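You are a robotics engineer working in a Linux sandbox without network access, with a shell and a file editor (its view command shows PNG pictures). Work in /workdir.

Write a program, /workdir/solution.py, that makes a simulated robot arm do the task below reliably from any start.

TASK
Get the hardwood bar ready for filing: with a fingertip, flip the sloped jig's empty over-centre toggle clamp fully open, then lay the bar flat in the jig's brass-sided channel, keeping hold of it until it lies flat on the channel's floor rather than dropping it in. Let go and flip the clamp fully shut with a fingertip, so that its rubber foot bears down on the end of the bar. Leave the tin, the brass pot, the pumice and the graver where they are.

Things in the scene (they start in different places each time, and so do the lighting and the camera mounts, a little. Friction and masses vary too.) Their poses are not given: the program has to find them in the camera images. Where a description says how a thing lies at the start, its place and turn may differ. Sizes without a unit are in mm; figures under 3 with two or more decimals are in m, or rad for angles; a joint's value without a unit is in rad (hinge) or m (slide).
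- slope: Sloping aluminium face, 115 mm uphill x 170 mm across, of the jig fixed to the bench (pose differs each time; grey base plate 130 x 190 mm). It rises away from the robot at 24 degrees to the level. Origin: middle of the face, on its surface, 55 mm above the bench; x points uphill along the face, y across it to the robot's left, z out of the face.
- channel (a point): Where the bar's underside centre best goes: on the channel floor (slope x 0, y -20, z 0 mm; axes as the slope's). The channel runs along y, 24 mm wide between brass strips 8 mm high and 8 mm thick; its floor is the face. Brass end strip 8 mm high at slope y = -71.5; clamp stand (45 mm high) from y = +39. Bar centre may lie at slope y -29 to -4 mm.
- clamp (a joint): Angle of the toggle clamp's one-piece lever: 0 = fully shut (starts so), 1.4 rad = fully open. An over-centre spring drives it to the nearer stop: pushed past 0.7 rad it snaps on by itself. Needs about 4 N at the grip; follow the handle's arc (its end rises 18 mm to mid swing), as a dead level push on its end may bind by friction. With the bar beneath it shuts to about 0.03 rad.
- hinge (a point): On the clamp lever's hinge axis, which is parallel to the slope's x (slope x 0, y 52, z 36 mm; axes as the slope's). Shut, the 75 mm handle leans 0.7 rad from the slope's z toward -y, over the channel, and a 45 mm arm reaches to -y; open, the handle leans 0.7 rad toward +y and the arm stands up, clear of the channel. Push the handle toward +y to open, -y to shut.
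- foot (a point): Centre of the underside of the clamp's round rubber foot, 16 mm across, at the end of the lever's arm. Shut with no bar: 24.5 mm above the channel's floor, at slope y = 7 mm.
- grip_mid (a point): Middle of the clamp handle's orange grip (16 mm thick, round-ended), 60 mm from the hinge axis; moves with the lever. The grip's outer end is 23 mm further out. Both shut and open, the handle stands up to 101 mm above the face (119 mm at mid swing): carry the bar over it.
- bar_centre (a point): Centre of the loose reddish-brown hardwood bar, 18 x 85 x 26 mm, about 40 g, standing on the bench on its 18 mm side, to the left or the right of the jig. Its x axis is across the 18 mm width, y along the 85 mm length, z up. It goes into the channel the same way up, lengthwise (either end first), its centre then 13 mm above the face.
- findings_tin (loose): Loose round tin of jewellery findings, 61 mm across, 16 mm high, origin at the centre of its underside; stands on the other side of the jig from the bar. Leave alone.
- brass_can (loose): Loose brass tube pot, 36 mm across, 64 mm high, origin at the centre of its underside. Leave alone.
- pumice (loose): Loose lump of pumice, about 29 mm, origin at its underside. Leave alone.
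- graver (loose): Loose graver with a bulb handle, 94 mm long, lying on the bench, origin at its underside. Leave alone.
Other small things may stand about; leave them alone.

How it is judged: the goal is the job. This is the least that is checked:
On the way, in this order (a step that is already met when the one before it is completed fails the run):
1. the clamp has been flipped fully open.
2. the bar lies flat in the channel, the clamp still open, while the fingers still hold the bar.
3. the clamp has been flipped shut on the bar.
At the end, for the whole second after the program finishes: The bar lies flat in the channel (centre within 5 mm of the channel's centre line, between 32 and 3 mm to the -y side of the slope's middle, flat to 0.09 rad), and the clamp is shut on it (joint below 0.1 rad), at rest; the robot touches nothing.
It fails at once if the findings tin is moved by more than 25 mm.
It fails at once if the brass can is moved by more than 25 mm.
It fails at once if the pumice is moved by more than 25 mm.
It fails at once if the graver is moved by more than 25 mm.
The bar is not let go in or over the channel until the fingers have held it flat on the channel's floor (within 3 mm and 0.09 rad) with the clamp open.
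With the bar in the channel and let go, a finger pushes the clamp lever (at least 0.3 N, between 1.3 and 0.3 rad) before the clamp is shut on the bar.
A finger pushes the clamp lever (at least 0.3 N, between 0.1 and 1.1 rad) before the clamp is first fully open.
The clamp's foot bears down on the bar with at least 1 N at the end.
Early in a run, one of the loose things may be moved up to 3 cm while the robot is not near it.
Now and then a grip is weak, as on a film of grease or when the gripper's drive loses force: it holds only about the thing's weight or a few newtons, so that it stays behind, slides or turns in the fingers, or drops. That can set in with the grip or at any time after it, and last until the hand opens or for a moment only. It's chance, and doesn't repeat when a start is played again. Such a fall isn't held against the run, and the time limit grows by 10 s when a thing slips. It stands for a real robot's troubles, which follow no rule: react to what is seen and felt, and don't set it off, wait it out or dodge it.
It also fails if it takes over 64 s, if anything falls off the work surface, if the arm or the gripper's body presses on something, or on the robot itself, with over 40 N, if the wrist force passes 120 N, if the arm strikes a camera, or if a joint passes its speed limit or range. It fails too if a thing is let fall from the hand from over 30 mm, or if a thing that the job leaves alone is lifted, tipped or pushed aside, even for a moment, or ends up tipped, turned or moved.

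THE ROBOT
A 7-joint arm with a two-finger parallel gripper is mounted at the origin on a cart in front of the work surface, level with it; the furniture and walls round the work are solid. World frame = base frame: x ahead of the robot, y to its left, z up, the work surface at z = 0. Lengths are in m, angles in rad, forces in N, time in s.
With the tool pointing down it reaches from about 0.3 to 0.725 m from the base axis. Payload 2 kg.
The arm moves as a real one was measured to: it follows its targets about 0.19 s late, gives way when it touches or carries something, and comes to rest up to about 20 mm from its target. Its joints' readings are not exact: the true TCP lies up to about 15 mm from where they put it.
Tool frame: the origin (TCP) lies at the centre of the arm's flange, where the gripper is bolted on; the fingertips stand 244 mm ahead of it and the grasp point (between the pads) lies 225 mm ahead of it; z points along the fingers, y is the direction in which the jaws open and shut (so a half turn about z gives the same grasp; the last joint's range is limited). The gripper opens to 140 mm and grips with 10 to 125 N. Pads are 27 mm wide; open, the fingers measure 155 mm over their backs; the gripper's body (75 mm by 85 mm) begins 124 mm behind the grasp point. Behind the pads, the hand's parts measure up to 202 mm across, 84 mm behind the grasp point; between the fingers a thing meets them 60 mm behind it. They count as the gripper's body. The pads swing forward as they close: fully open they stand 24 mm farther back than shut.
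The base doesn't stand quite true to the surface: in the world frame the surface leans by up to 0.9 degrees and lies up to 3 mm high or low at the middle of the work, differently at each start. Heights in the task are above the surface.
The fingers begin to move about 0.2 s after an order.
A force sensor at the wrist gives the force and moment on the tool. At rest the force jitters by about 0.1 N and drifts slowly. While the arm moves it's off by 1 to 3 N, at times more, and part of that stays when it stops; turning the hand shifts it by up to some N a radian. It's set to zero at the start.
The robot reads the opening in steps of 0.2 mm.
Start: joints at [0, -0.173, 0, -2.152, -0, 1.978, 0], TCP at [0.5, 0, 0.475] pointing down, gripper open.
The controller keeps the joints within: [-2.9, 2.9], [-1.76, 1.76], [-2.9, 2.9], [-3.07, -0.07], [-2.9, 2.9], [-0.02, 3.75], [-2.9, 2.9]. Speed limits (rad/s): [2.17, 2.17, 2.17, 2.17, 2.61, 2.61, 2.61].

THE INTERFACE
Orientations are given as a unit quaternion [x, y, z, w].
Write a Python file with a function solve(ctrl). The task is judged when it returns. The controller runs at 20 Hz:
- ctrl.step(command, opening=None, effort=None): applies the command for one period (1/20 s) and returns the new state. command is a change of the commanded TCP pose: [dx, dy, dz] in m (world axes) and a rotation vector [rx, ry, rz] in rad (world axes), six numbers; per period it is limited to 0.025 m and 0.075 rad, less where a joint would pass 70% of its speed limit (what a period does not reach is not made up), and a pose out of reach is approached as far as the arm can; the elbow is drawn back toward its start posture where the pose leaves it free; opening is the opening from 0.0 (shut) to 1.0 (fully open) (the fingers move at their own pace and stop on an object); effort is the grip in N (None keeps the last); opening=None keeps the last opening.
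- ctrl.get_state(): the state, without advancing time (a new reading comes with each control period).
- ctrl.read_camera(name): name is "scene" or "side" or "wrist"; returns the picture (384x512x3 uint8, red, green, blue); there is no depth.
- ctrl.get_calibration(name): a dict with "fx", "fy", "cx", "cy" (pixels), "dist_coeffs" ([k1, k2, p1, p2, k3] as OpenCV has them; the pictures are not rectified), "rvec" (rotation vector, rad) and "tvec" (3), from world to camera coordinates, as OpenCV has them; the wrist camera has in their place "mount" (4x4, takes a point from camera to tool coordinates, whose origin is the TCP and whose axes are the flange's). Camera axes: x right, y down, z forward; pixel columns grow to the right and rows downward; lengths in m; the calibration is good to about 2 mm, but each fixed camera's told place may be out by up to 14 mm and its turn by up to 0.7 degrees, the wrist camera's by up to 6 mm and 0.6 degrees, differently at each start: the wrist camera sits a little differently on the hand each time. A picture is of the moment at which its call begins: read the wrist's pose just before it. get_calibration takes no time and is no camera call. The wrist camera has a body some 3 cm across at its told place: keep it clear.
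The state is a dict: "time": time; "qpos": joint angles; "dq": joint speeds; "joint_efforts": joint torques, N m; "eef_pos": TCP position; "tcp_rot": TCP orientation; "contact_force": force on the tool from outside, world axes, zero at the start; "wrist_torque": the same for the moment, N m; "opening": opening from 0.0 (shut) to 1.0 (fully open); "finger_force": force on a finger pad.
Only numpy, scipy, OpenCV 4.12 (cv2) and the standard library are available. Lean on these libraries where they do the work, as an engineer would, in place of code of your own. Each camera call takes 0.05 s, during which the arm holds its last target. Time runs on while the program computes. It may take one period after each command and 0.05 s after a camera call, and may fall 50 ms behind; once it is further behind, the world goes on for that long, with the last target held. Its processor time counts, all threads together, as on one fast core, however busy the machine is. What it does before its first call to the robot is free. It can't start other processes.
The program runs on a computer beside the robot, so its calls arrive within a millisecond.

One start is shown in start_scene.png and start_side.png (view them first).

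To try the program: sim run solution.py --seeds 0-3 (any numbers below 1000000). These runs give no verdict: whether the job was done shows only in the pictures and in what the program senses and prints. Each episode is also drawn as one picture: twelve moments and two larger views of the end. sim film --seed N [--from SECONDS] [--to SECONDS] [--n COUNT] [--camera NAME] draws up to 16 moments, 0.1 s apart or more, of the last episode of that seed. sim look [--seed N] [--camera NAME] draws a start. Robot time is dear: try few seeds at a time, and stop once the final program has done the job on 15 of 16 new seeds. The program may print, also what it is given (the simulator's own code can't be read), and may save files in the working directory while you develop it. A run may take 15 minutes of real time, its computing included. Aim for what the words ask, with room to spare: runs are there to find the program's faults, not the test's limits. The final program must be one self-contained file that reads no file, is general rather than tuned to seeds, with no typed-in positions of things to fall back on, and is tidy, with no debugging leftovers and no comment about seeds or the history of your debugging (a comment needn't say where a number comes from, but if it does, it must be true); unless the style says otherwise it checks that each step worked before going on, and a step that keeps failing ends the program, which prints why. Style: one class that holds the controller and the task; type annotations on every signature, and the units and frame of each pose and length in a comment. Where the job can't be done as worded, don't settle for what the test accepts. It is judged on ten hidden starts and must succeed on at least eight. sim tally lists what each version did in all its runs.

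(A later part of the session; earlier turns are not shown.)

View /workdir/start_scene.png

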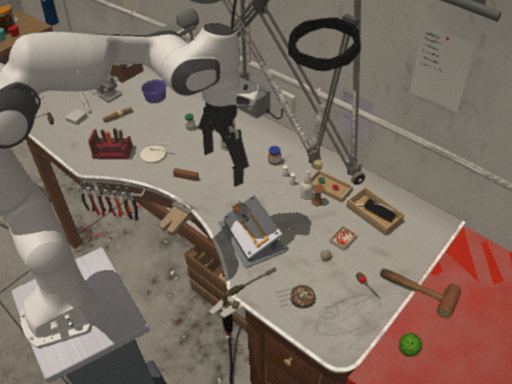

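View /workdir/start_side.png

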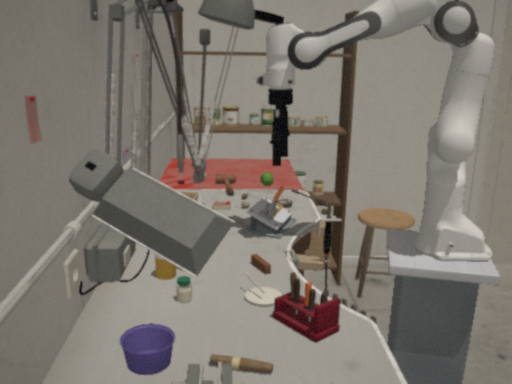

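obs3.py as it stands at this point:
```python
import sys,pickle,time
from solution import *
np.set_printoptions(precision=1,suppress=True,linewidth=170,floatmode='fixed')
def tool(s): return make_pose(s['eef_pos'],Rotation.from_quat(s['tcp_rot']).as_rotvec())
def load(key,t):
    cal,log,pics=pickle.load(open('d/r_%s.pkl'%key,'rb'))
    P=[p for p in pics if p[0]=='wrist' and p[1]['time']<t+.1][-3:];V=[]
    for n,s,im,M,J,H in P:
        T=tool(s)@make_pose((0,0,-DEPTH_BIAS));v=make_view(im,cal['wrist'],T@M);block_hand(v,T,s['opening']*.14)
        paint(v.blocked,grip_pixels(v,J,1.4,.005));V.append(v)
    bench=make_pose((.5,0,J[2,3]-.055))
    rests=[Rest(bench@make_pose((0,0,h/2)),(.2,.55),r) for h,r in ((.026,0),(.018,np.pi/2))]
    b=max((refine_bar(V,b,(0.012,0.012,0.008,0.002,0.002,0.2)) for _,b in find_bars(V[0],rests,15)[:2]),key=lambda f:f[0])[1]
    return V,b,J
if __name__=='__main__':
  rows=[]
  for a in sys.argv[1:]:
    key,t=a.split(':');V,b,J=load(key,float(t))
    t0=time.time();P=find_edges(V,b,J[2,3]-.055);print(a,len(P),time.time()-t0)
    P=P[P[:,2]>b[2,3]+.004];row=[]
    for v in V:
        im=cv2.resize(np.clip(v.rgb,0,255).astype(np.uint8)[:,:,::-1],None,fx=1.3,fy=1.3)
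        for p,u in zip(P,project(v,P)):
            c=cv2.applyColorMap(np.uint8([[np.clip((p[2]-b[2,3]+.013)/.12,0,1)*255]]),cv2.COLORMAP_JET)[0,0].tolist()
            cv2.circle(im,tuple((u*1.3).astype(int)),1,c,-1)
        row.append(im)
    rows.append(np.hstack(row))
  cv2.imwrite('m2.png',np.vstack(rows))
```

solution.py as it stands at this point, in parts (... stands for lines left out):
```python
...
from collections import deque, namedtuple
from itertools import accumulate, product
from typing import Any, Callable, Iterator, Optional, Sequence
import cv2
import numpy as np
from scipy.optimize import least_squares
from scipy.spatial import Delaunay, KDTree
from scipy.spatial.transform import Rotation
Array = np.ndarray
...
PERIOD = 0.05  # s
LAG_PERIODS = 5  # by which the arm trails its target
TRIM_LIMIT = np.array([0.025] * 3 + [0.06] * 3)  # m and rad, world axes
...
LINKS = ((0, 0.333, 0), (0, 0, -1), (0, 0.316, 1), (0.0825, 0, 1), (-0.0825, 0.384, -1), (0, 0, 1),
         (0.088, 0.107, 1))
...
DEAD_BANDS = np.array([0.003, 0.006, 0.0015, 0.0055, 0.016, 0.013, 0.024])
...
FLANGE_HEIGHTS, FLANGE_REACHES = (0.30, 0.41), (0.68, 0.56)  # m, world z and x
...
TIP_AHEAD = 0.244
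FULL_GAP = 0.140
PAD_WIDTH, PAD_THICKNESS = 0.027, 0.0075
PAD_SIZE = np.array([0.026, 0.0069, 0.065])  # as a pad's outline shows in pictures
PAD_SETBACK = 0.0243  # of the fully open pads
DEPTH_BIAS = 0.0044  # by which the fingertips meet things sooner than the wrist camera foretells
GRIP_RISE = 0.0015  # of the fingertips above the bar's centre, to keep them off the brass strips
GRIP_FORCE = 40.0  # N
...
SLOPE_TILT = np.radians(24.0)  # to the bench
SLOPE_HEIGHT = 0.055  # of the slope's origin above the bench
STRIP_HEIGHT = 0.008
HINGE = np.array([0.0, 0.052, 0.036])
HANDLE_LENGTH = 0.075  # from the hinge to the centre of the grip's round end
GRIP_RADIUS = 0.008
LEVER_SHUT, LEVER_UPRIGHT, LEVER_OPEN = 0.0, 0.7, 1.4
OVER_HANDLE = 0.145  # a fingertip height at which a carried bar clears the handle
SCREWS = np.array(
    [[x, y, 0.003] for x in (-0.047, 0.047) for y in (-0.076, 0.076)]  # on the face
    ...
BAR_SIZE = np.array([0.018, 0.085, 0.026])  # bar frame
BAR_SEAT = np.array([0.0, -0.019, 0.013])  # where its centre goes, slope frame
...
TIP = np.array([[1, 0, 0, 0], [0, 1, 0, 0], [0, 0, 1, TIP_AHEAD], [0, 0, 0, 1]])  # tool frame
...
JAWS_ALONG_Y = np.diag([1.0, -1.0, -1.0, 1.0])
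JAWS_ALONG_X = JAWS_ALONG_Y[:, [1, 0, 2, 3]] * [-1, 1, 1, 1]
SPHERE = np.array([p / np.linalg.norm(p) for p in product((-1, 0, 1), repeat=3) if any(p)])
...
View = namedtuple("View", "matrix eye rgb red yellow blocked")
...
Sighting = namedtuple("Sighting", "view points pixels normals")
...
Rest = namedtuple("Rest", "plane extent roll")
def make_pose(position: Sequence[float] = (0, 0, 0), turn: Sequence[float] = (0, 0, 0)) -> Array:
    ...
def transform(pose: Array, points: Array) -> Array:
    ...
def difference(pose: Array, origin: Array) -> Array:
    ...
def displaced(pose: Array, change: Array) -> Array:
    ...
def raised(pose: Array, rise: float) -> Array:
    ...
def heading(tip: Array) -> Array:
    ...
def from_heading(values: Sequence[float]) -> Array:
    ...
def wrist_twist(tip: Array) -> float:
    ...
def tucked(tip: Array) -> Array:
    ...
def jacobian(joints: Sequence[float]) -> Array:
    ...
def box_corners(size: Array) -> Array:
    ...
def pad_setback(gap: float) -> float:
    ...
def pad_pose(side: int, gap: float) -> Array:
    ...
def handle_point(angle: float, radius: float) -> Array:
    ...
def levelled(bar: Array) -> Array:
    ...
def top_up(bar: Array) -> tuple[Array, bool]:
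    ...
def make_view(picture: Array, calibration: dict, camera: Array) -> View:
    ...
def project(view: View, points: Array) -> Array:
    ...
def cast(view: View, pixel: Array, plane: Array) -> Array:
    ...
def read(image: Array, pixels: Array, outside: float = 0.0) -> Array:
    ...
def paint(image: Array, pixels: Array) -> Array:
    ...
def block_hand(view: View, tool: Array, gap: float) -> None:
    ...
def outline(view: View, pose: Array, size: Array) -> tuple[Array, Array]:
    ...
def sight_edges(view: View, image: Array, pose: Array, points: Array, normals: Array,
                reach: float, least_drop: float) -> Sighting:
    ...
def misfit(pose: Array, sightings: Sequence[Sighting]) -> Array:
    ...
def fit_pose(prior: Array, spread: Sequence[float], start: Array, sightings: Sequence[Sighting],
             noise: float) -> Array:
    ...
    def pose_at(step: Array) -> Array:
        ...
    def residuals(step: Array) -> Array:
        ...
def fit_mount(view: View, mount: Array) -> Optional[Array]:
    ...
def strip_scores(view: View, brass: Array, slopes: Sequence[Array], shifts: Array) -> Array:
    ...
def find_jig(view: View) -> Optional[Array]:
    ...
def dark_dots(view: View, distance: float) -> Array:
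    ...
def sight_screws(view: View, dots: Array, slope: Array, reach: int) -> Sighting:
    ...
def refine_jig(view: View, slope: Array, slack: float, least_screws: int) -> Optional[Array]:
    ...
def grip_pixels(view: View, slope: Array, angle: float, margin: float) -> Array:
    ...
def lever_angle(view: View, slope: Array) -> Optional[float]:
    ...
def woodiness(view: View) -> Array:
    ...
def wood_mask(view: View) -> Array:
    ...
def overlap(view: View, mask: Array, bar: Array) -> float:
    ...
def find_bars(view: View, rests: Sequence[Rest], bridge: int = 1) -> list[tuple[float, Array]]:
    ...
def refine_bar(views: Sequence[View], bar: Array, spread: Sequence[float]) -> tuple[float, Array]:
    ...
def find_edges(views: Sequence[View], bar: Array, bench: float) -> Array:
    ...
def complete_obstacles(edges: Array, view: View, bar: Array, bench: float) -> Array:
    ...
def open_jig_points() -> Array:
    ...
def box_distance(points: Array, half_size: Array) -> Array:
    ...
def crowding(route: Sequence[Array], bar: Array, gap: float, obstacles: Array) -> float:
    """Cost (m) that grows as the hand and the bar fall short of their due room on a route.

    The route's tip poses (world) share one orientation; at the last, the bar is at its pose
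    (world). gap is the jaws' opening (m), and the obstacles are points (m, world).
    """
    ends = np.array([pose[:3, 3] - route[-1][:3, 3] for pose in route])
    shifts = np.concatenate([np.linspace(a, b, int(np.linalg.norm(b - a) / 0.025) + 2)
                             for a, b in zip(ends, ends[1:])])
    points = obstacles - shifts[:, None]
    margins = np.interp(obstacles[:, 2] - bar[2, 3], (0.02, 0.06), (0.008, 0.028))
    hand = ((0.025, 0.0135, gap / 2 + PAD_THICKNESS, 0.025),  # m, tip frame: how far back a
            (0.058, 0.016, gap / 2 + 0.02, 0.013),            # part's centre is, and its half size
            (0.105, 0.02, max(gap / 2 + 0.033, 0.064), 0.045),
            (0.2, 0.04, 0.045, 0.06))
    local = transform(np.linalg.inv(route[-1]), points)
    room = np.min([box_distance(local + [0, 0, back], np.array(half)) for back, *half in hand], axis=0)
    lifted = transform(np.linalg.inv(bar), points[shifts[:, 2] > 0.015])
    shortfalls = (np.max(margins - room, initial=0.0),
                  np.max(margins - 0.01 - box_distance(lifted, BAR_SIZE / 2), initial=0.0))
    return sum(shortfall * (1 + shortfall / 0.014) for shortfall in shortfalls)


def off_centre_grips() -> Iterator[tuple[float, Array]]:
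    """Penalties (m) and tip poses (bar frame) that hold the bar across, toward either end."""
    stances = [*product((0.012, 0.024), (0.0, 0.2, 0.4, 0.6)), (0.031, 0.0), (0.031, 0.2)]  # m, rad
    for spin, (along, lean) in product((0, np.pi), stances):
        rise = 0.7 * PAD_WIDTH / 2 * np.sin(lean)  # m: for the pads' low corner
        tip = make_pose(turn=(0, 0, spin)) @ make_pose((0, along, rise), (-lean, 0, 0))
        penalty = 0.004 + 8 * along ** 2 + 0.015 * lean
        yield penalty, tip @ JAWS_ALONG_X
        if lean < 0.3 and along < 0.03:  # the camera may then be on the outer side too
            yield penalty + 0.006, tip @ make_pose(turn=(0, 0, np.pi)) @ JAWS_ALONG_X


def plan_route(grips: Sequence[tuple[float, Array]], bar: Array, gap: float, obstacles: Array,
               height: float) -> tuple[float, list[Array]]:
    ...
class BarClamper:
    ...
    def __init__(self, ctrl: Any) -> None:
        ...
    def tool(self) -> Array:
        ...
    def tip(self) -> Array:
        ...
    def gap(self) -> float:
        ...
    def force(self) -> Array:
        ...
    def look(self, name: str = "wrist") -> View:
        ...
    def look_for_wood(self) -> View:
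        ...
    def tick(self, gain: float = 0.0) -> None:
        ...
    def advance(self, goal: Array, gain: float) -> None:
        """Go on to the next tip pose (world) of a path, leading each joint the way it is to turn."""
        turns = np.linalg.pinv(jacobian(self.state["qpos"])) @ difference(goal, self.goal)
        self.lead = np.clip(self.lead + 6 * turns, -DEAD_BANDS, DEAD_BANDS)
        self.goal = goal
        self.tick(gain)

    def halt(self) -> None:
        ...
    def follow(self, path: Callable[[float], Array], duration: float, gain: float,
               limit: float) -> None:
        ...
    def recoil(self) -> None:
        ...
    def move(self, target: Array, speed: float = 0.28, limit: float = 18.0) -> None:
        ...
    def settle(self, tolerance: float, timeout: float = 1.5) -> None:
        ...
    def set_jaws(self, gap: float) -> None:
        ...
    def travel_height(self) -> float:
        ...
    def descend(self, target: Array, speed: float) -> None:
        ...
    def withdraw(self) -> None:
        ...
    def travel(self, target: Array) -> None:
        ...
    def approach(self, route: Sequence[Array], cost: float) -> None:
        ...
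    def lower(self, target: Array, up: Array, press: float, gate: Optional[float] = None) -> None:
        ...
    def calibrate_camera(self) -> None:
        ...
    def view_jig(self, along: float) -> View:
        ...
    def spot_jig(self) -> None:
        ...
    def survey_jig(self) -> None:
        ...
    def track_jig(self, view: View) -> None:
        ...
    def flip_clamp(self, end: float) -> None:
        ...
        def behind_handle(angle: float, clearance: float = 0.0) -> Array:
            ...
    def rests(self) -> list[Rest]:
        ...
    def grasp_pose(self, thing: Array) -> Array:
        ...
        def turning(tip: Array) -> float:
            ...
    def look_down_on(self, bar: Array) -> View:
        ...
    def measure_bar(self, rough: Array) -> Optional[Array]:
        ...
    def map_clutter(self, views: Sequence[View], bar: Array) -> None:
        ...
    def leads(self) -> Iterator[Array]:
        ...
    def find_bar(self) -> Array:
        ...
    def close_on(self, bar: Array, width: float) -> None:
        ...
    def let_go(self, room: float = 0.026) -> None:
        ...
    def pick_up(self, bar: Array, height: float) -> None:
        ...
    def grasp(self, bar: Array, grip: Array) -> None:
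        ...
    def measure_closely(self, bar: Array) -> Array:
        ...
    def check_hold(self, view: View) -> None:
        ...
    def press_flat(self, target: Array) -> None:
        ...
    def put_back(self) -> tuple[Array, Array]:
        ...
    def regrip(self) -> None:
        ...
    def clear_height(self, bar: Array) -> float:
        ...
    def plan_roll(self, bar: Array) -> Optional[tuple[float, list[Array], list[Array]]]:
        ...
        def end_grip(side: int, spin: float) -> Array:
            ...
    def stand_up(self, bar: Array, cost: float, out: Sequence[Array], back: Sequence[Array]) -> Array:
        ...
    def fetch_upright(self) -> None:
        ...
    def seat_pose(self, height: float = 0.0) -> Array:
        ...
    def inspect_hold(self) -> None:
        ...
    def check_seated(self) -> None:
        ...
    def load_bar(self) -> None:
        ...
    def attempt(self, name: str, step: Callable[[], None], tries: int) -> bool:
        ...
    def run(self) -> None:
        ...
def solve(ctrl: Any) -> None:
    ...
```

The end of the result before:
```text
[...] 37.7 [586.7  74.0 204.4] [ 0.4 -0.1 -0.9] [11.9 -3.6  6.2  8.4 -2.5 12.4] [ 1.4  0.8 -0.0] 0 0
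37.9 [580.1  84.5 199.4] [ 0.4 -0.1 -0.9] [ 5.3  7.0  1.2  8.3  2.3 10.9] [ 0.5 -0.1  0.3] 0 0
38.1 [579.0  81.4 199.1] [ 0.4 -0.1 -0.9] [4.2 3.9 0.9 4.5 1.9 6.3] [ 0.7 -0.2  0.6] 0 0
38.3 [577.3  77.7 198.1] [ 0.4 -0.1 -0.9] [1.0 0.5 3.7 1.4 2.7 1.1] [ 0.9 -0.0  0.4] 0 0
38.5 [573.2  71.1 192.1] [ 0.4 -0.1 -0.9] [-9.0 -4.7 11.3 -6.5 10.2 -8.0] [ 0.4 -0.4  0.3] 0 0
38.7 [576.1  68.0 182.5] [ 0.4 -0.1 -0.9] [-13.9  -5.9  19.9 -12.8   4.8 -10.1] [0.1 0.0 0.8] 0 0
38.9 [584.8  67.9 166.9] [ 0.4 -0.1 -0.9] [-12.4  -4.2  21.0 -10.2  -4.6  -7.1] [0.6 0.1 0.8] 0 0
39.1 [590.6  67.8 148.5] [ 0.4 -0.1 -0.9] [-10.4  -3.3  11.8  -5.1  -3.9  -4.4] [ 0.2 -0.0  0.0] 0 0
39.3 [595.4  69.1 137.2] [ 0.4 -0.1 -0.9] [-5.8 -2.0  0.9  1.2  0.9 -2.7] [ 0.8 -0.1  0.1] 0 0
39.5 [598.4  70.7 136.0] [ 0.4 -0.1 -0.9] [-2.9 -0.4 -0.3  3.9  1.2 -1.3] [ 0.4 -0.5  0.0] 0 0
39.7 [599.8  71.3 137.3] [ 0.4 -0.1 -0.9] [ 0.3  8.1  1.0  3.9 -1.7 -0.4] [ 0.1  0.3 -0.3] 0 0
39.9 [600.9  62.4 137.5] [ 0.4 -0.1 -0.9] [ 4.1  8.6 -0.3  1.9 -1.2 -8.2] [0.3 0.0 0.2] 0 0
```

```bash
cd /workdir && python3 - <<'EOF'
from obs3 import *
cal,log,pics=pickle.load(open('d/r_7450.pkl','rb'))
P=[p for p in pics if p[0]=='wrist' and 10<p[1]['time']<27];out=[]
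for n,s,im,M,J,H in P:
    v=make_view(im,cal['wrist'],tool(s)@make_pose((0,0,-DEPTH_BIAS))@M)
    G=np.array([[0,.0003,.57],[.0003,0,.22],[0,0,.069],[0,0,1]])
    w=cv2.warpPerspective(np.clip(v.rgb,0,255).astype(np.uint8)[:,:,::-1].copy(),v.matrix@G,(480,480),flags=cv2.INTER_LINEAR|cv2.WARP_INVERSE_MAP)
    G[2,2]=.031
    u=cv2.warpPerspective(np.clip(v.rgb,0,255).astype(np.uint8)[:,:,::-1].copy(),v.matrix@G,(480,480),flags=cv2.INTER_LINEAR|cv2.WARP_INVERSE_MAP)
    x=np.vstack([w,u]);x[::33]=x[::33]//2+60;x[:,::33]=x[:,::33]//2+60
    cv2.putText(x,'%.1f'%s['time'],(5,20),0,.6,(0,255,0),2);out.append(x)
cv2.imwrite('m.png',np.hstack(out))
EOF
```

View /workdir/m.png

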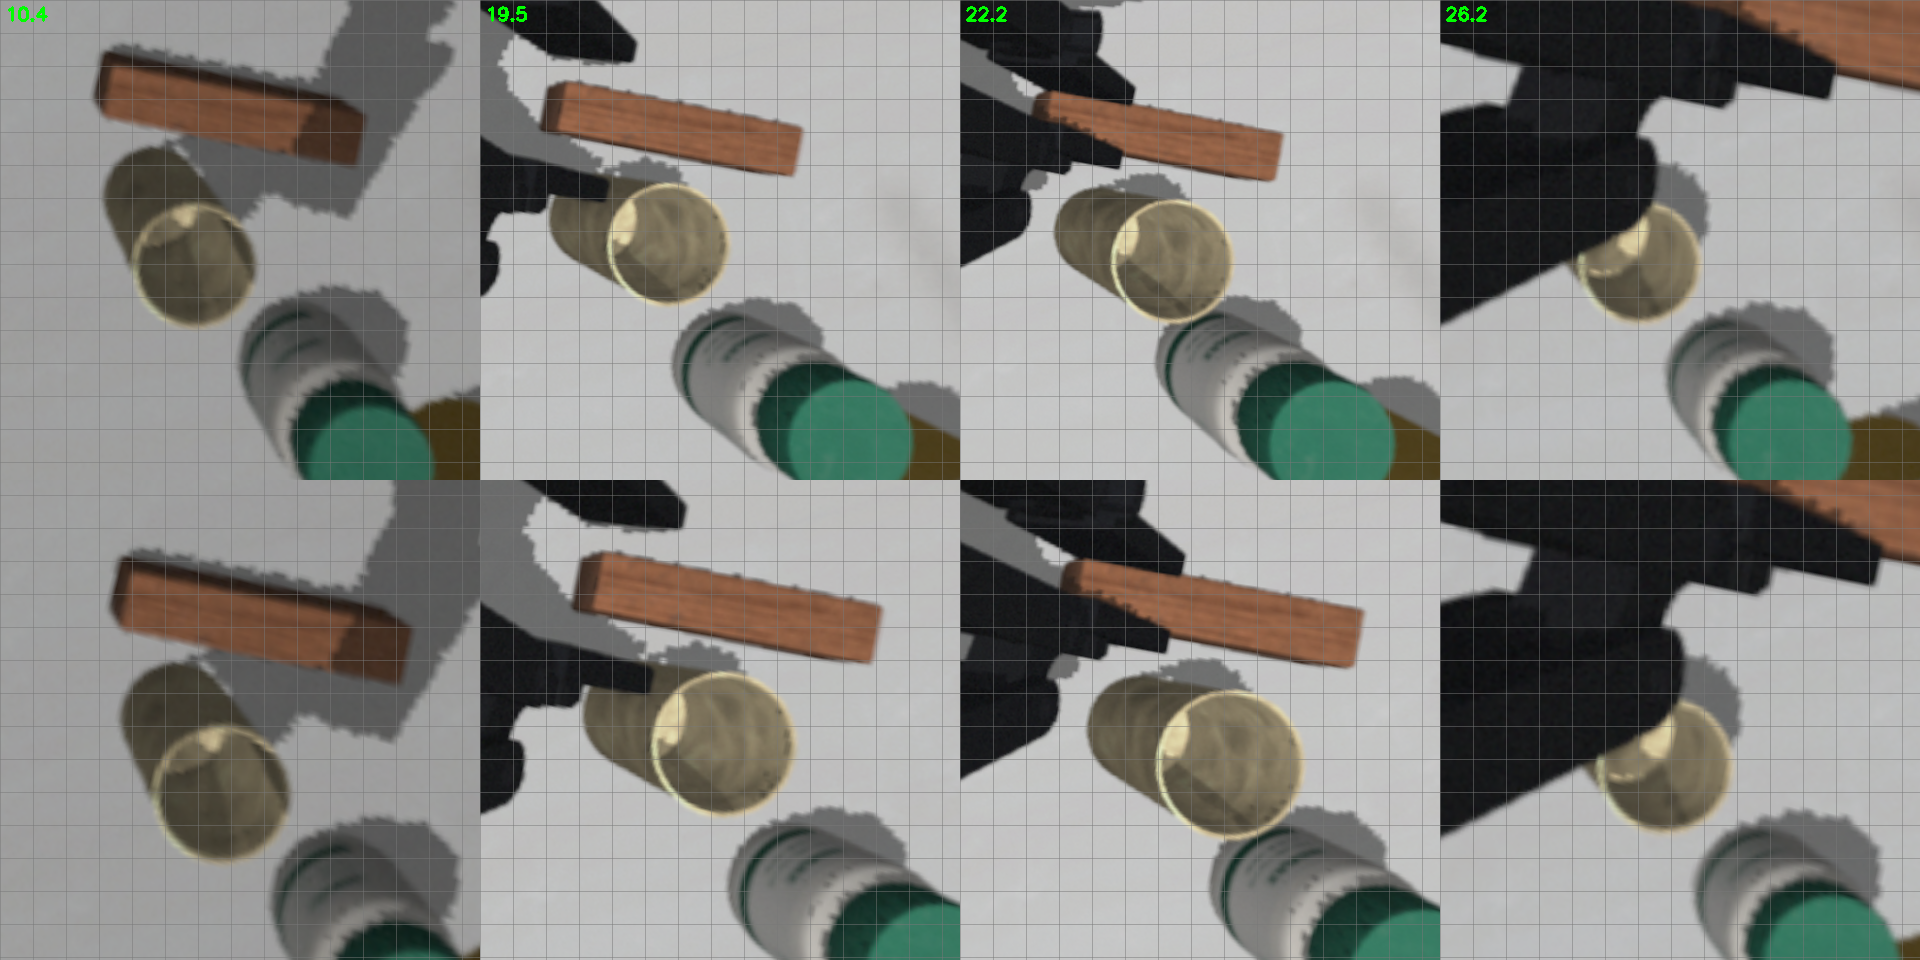

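```bash
cd /workdir && cat > p.py <<'EOF'
s=open('solution.py').read()
def rep(a,b,n=1):
    global s
    assert s.count(a)==n,(a,s.count(a)); s=s.replace(a,b)
def between(a,b,new):
    global s
    i=s.index(a); j=s.index(b,i); s=s[:i]+new+s[j:]
rep('''            (0.105, 0.02, max(gap / 2 + 0.033, 0.064), 0.045),
''','''            (0.086, 0.02, gap / 2 + 0.033, 0.015),
            (0.126, 0.02, 0.064 + 0.26 * gap, 0.025),
''')
between("    lifted = transform(","\n\ndef off_centre",'''    lifted = transform(np.linalg.inv(bar), points[shifts[:, 2] > 0.015])
    bar_room = box_distance(lifted, BAR_SIZE / 2) + 0.01  # it may pass closer than the hand
    shortfalls = [np.maximum(margins - gaps, 0) for gaps in (room, bar_room)]
    return sum(np.max(short + 0.06 * (short / margins) ** 3, initial=0.0) for short in shortfalls)
''')
rep('''        self.lead = np.clip(self.lead + 6 * turns, -DEAD_BANDS, DEAD_BANDS)
''','''        if abs(turns).max() > 1e-5:
            self.lead += 0.5 * (DEAD_BANDS * np.tanh(15 * turns / abs(turns).max()) - self.lead)
''')
open('solution.py','w').write(s)
EOF
python3 p.py; python3 off3.py 2443:10.7 9950:10.6 7450:10.4 6471:9.9 1793:22.2 9259:11 1424:10.6 9636:10.2 0826:11.2 1574:10.8 5214:10.1 4784:11.7
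```

View /workdir/m2.png

```text
2443:10.7
   cost 98.5 crowd 96.9 n=1168 side [28.3 28.3] tip [ 0.0 -0.0  1.5] tilt 0 twist 1.9 t=0.05
   cost 39.0 crowd 29.2 n=1168 side [-28.3  28.3] tip [  0.0 -12.0   1.9] tilt 11 twist 1.9 t=0.16
9950:10.6
   cost 221.7 crowd 221.7 n=923 side [0.0 0.0] tip [0.0 0.0 1.5] tilt 0 twist 0.4 t=0.02
   cost 40.2 crowd 19.4 n=923 side [ 0.0 80.0] tip [  0.0 -24.0   5.3] tilt 34 twist 0.3 t=0.15
7450:10.4
   cost 391.6 crowd 390.0 n=880 side [ 0.0 40.0] tip [0.0 0.0 1.5] tilt 0 twist 0.9 t=0.05
   cost 60.1 crowd 42.3 n=880 side [-56.6 -56.6] tip [  0.0 -24.0   3.7] tilt 23 twist 0.9 t=0.24
6471:9.9
   cost 154.6 crowd 153.0 n=1107 side [40.0  0.0] tip [-0.0  0.0  1.5] tilt 0 twist 0.0 t=0.03
   cost 13.2 crowd 0.0 n=1107 side [40.0  0.0] tip [ -0.0 -24.0   1.9] tilt 11 twist 0.0 t=0.18
1793:22.2
   cost 145.9 crowd 144.3 n=859 side [ 0.0 40.0] tip [0.0 0.0 1.5] tilt 0 twist 0.1 t=0.06
   cost 34.5 crowd 15.3 n=859 side [ 0.0 40.0] tip [ 0.0 24.0  1.9] tilt 11 twist 0.1 t=0.10
9259:11
   cost 368.3 crowd 366.7 n=946 side [40.0  0.0] tip [-0.0 -0.0  1.5] tilt 0 twist 0.5 t=0.04
   cost 23.1 crowd 6.9 n=946 side [28.3 28.3] tip [ -0.0 -24.0   3.7] tilt 23 twist 0.5 t=0.10
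1424:10.6
   cost 0.0 crowd 0.0 n=535 side [0.0 0.0] tip [0.0 0.0 1.5] tilt 0 twist 0.6 t=0.01
9636:10.2
   cost 0.0 crowd 0.0 n=792 side [0.0 0.0] tip [-0.0  0.0  1.5] tilt 0 twist 0.2 t=0.02
0826:11.2
   cost 0.0 crowd 0.0 n=833 side [0.0 0.0] tip [0.0 0.0 1.5] tilt 0 twist 2.3 t=0.02
1574:10.8
   cost 0.0 crowd 0.0 n=727 side [0.0 0.0] tip [0.0 0.0 1.5] tilt 0 twist 1.8 t=0.01
5214:10.1
   cost 0.0 crowd 0.0 n=616 side [0.0 0.0] tip [0.0 0.0 1.5] tilt 0 twist 0.5 t=0.01
4784:11.7
   cost 14.0 crowd 14.0 n=298 side [0.0 0.0] tip [-0.0  0.0  1.5] tilt 0 twist 0.3 t=0.01
   cost 5.2 crowd 0.0 n=298 side [0.0 0.0] tip [ -0.0 -12.0   0.0] tilt 0 twist 0.3 t=0.02
```

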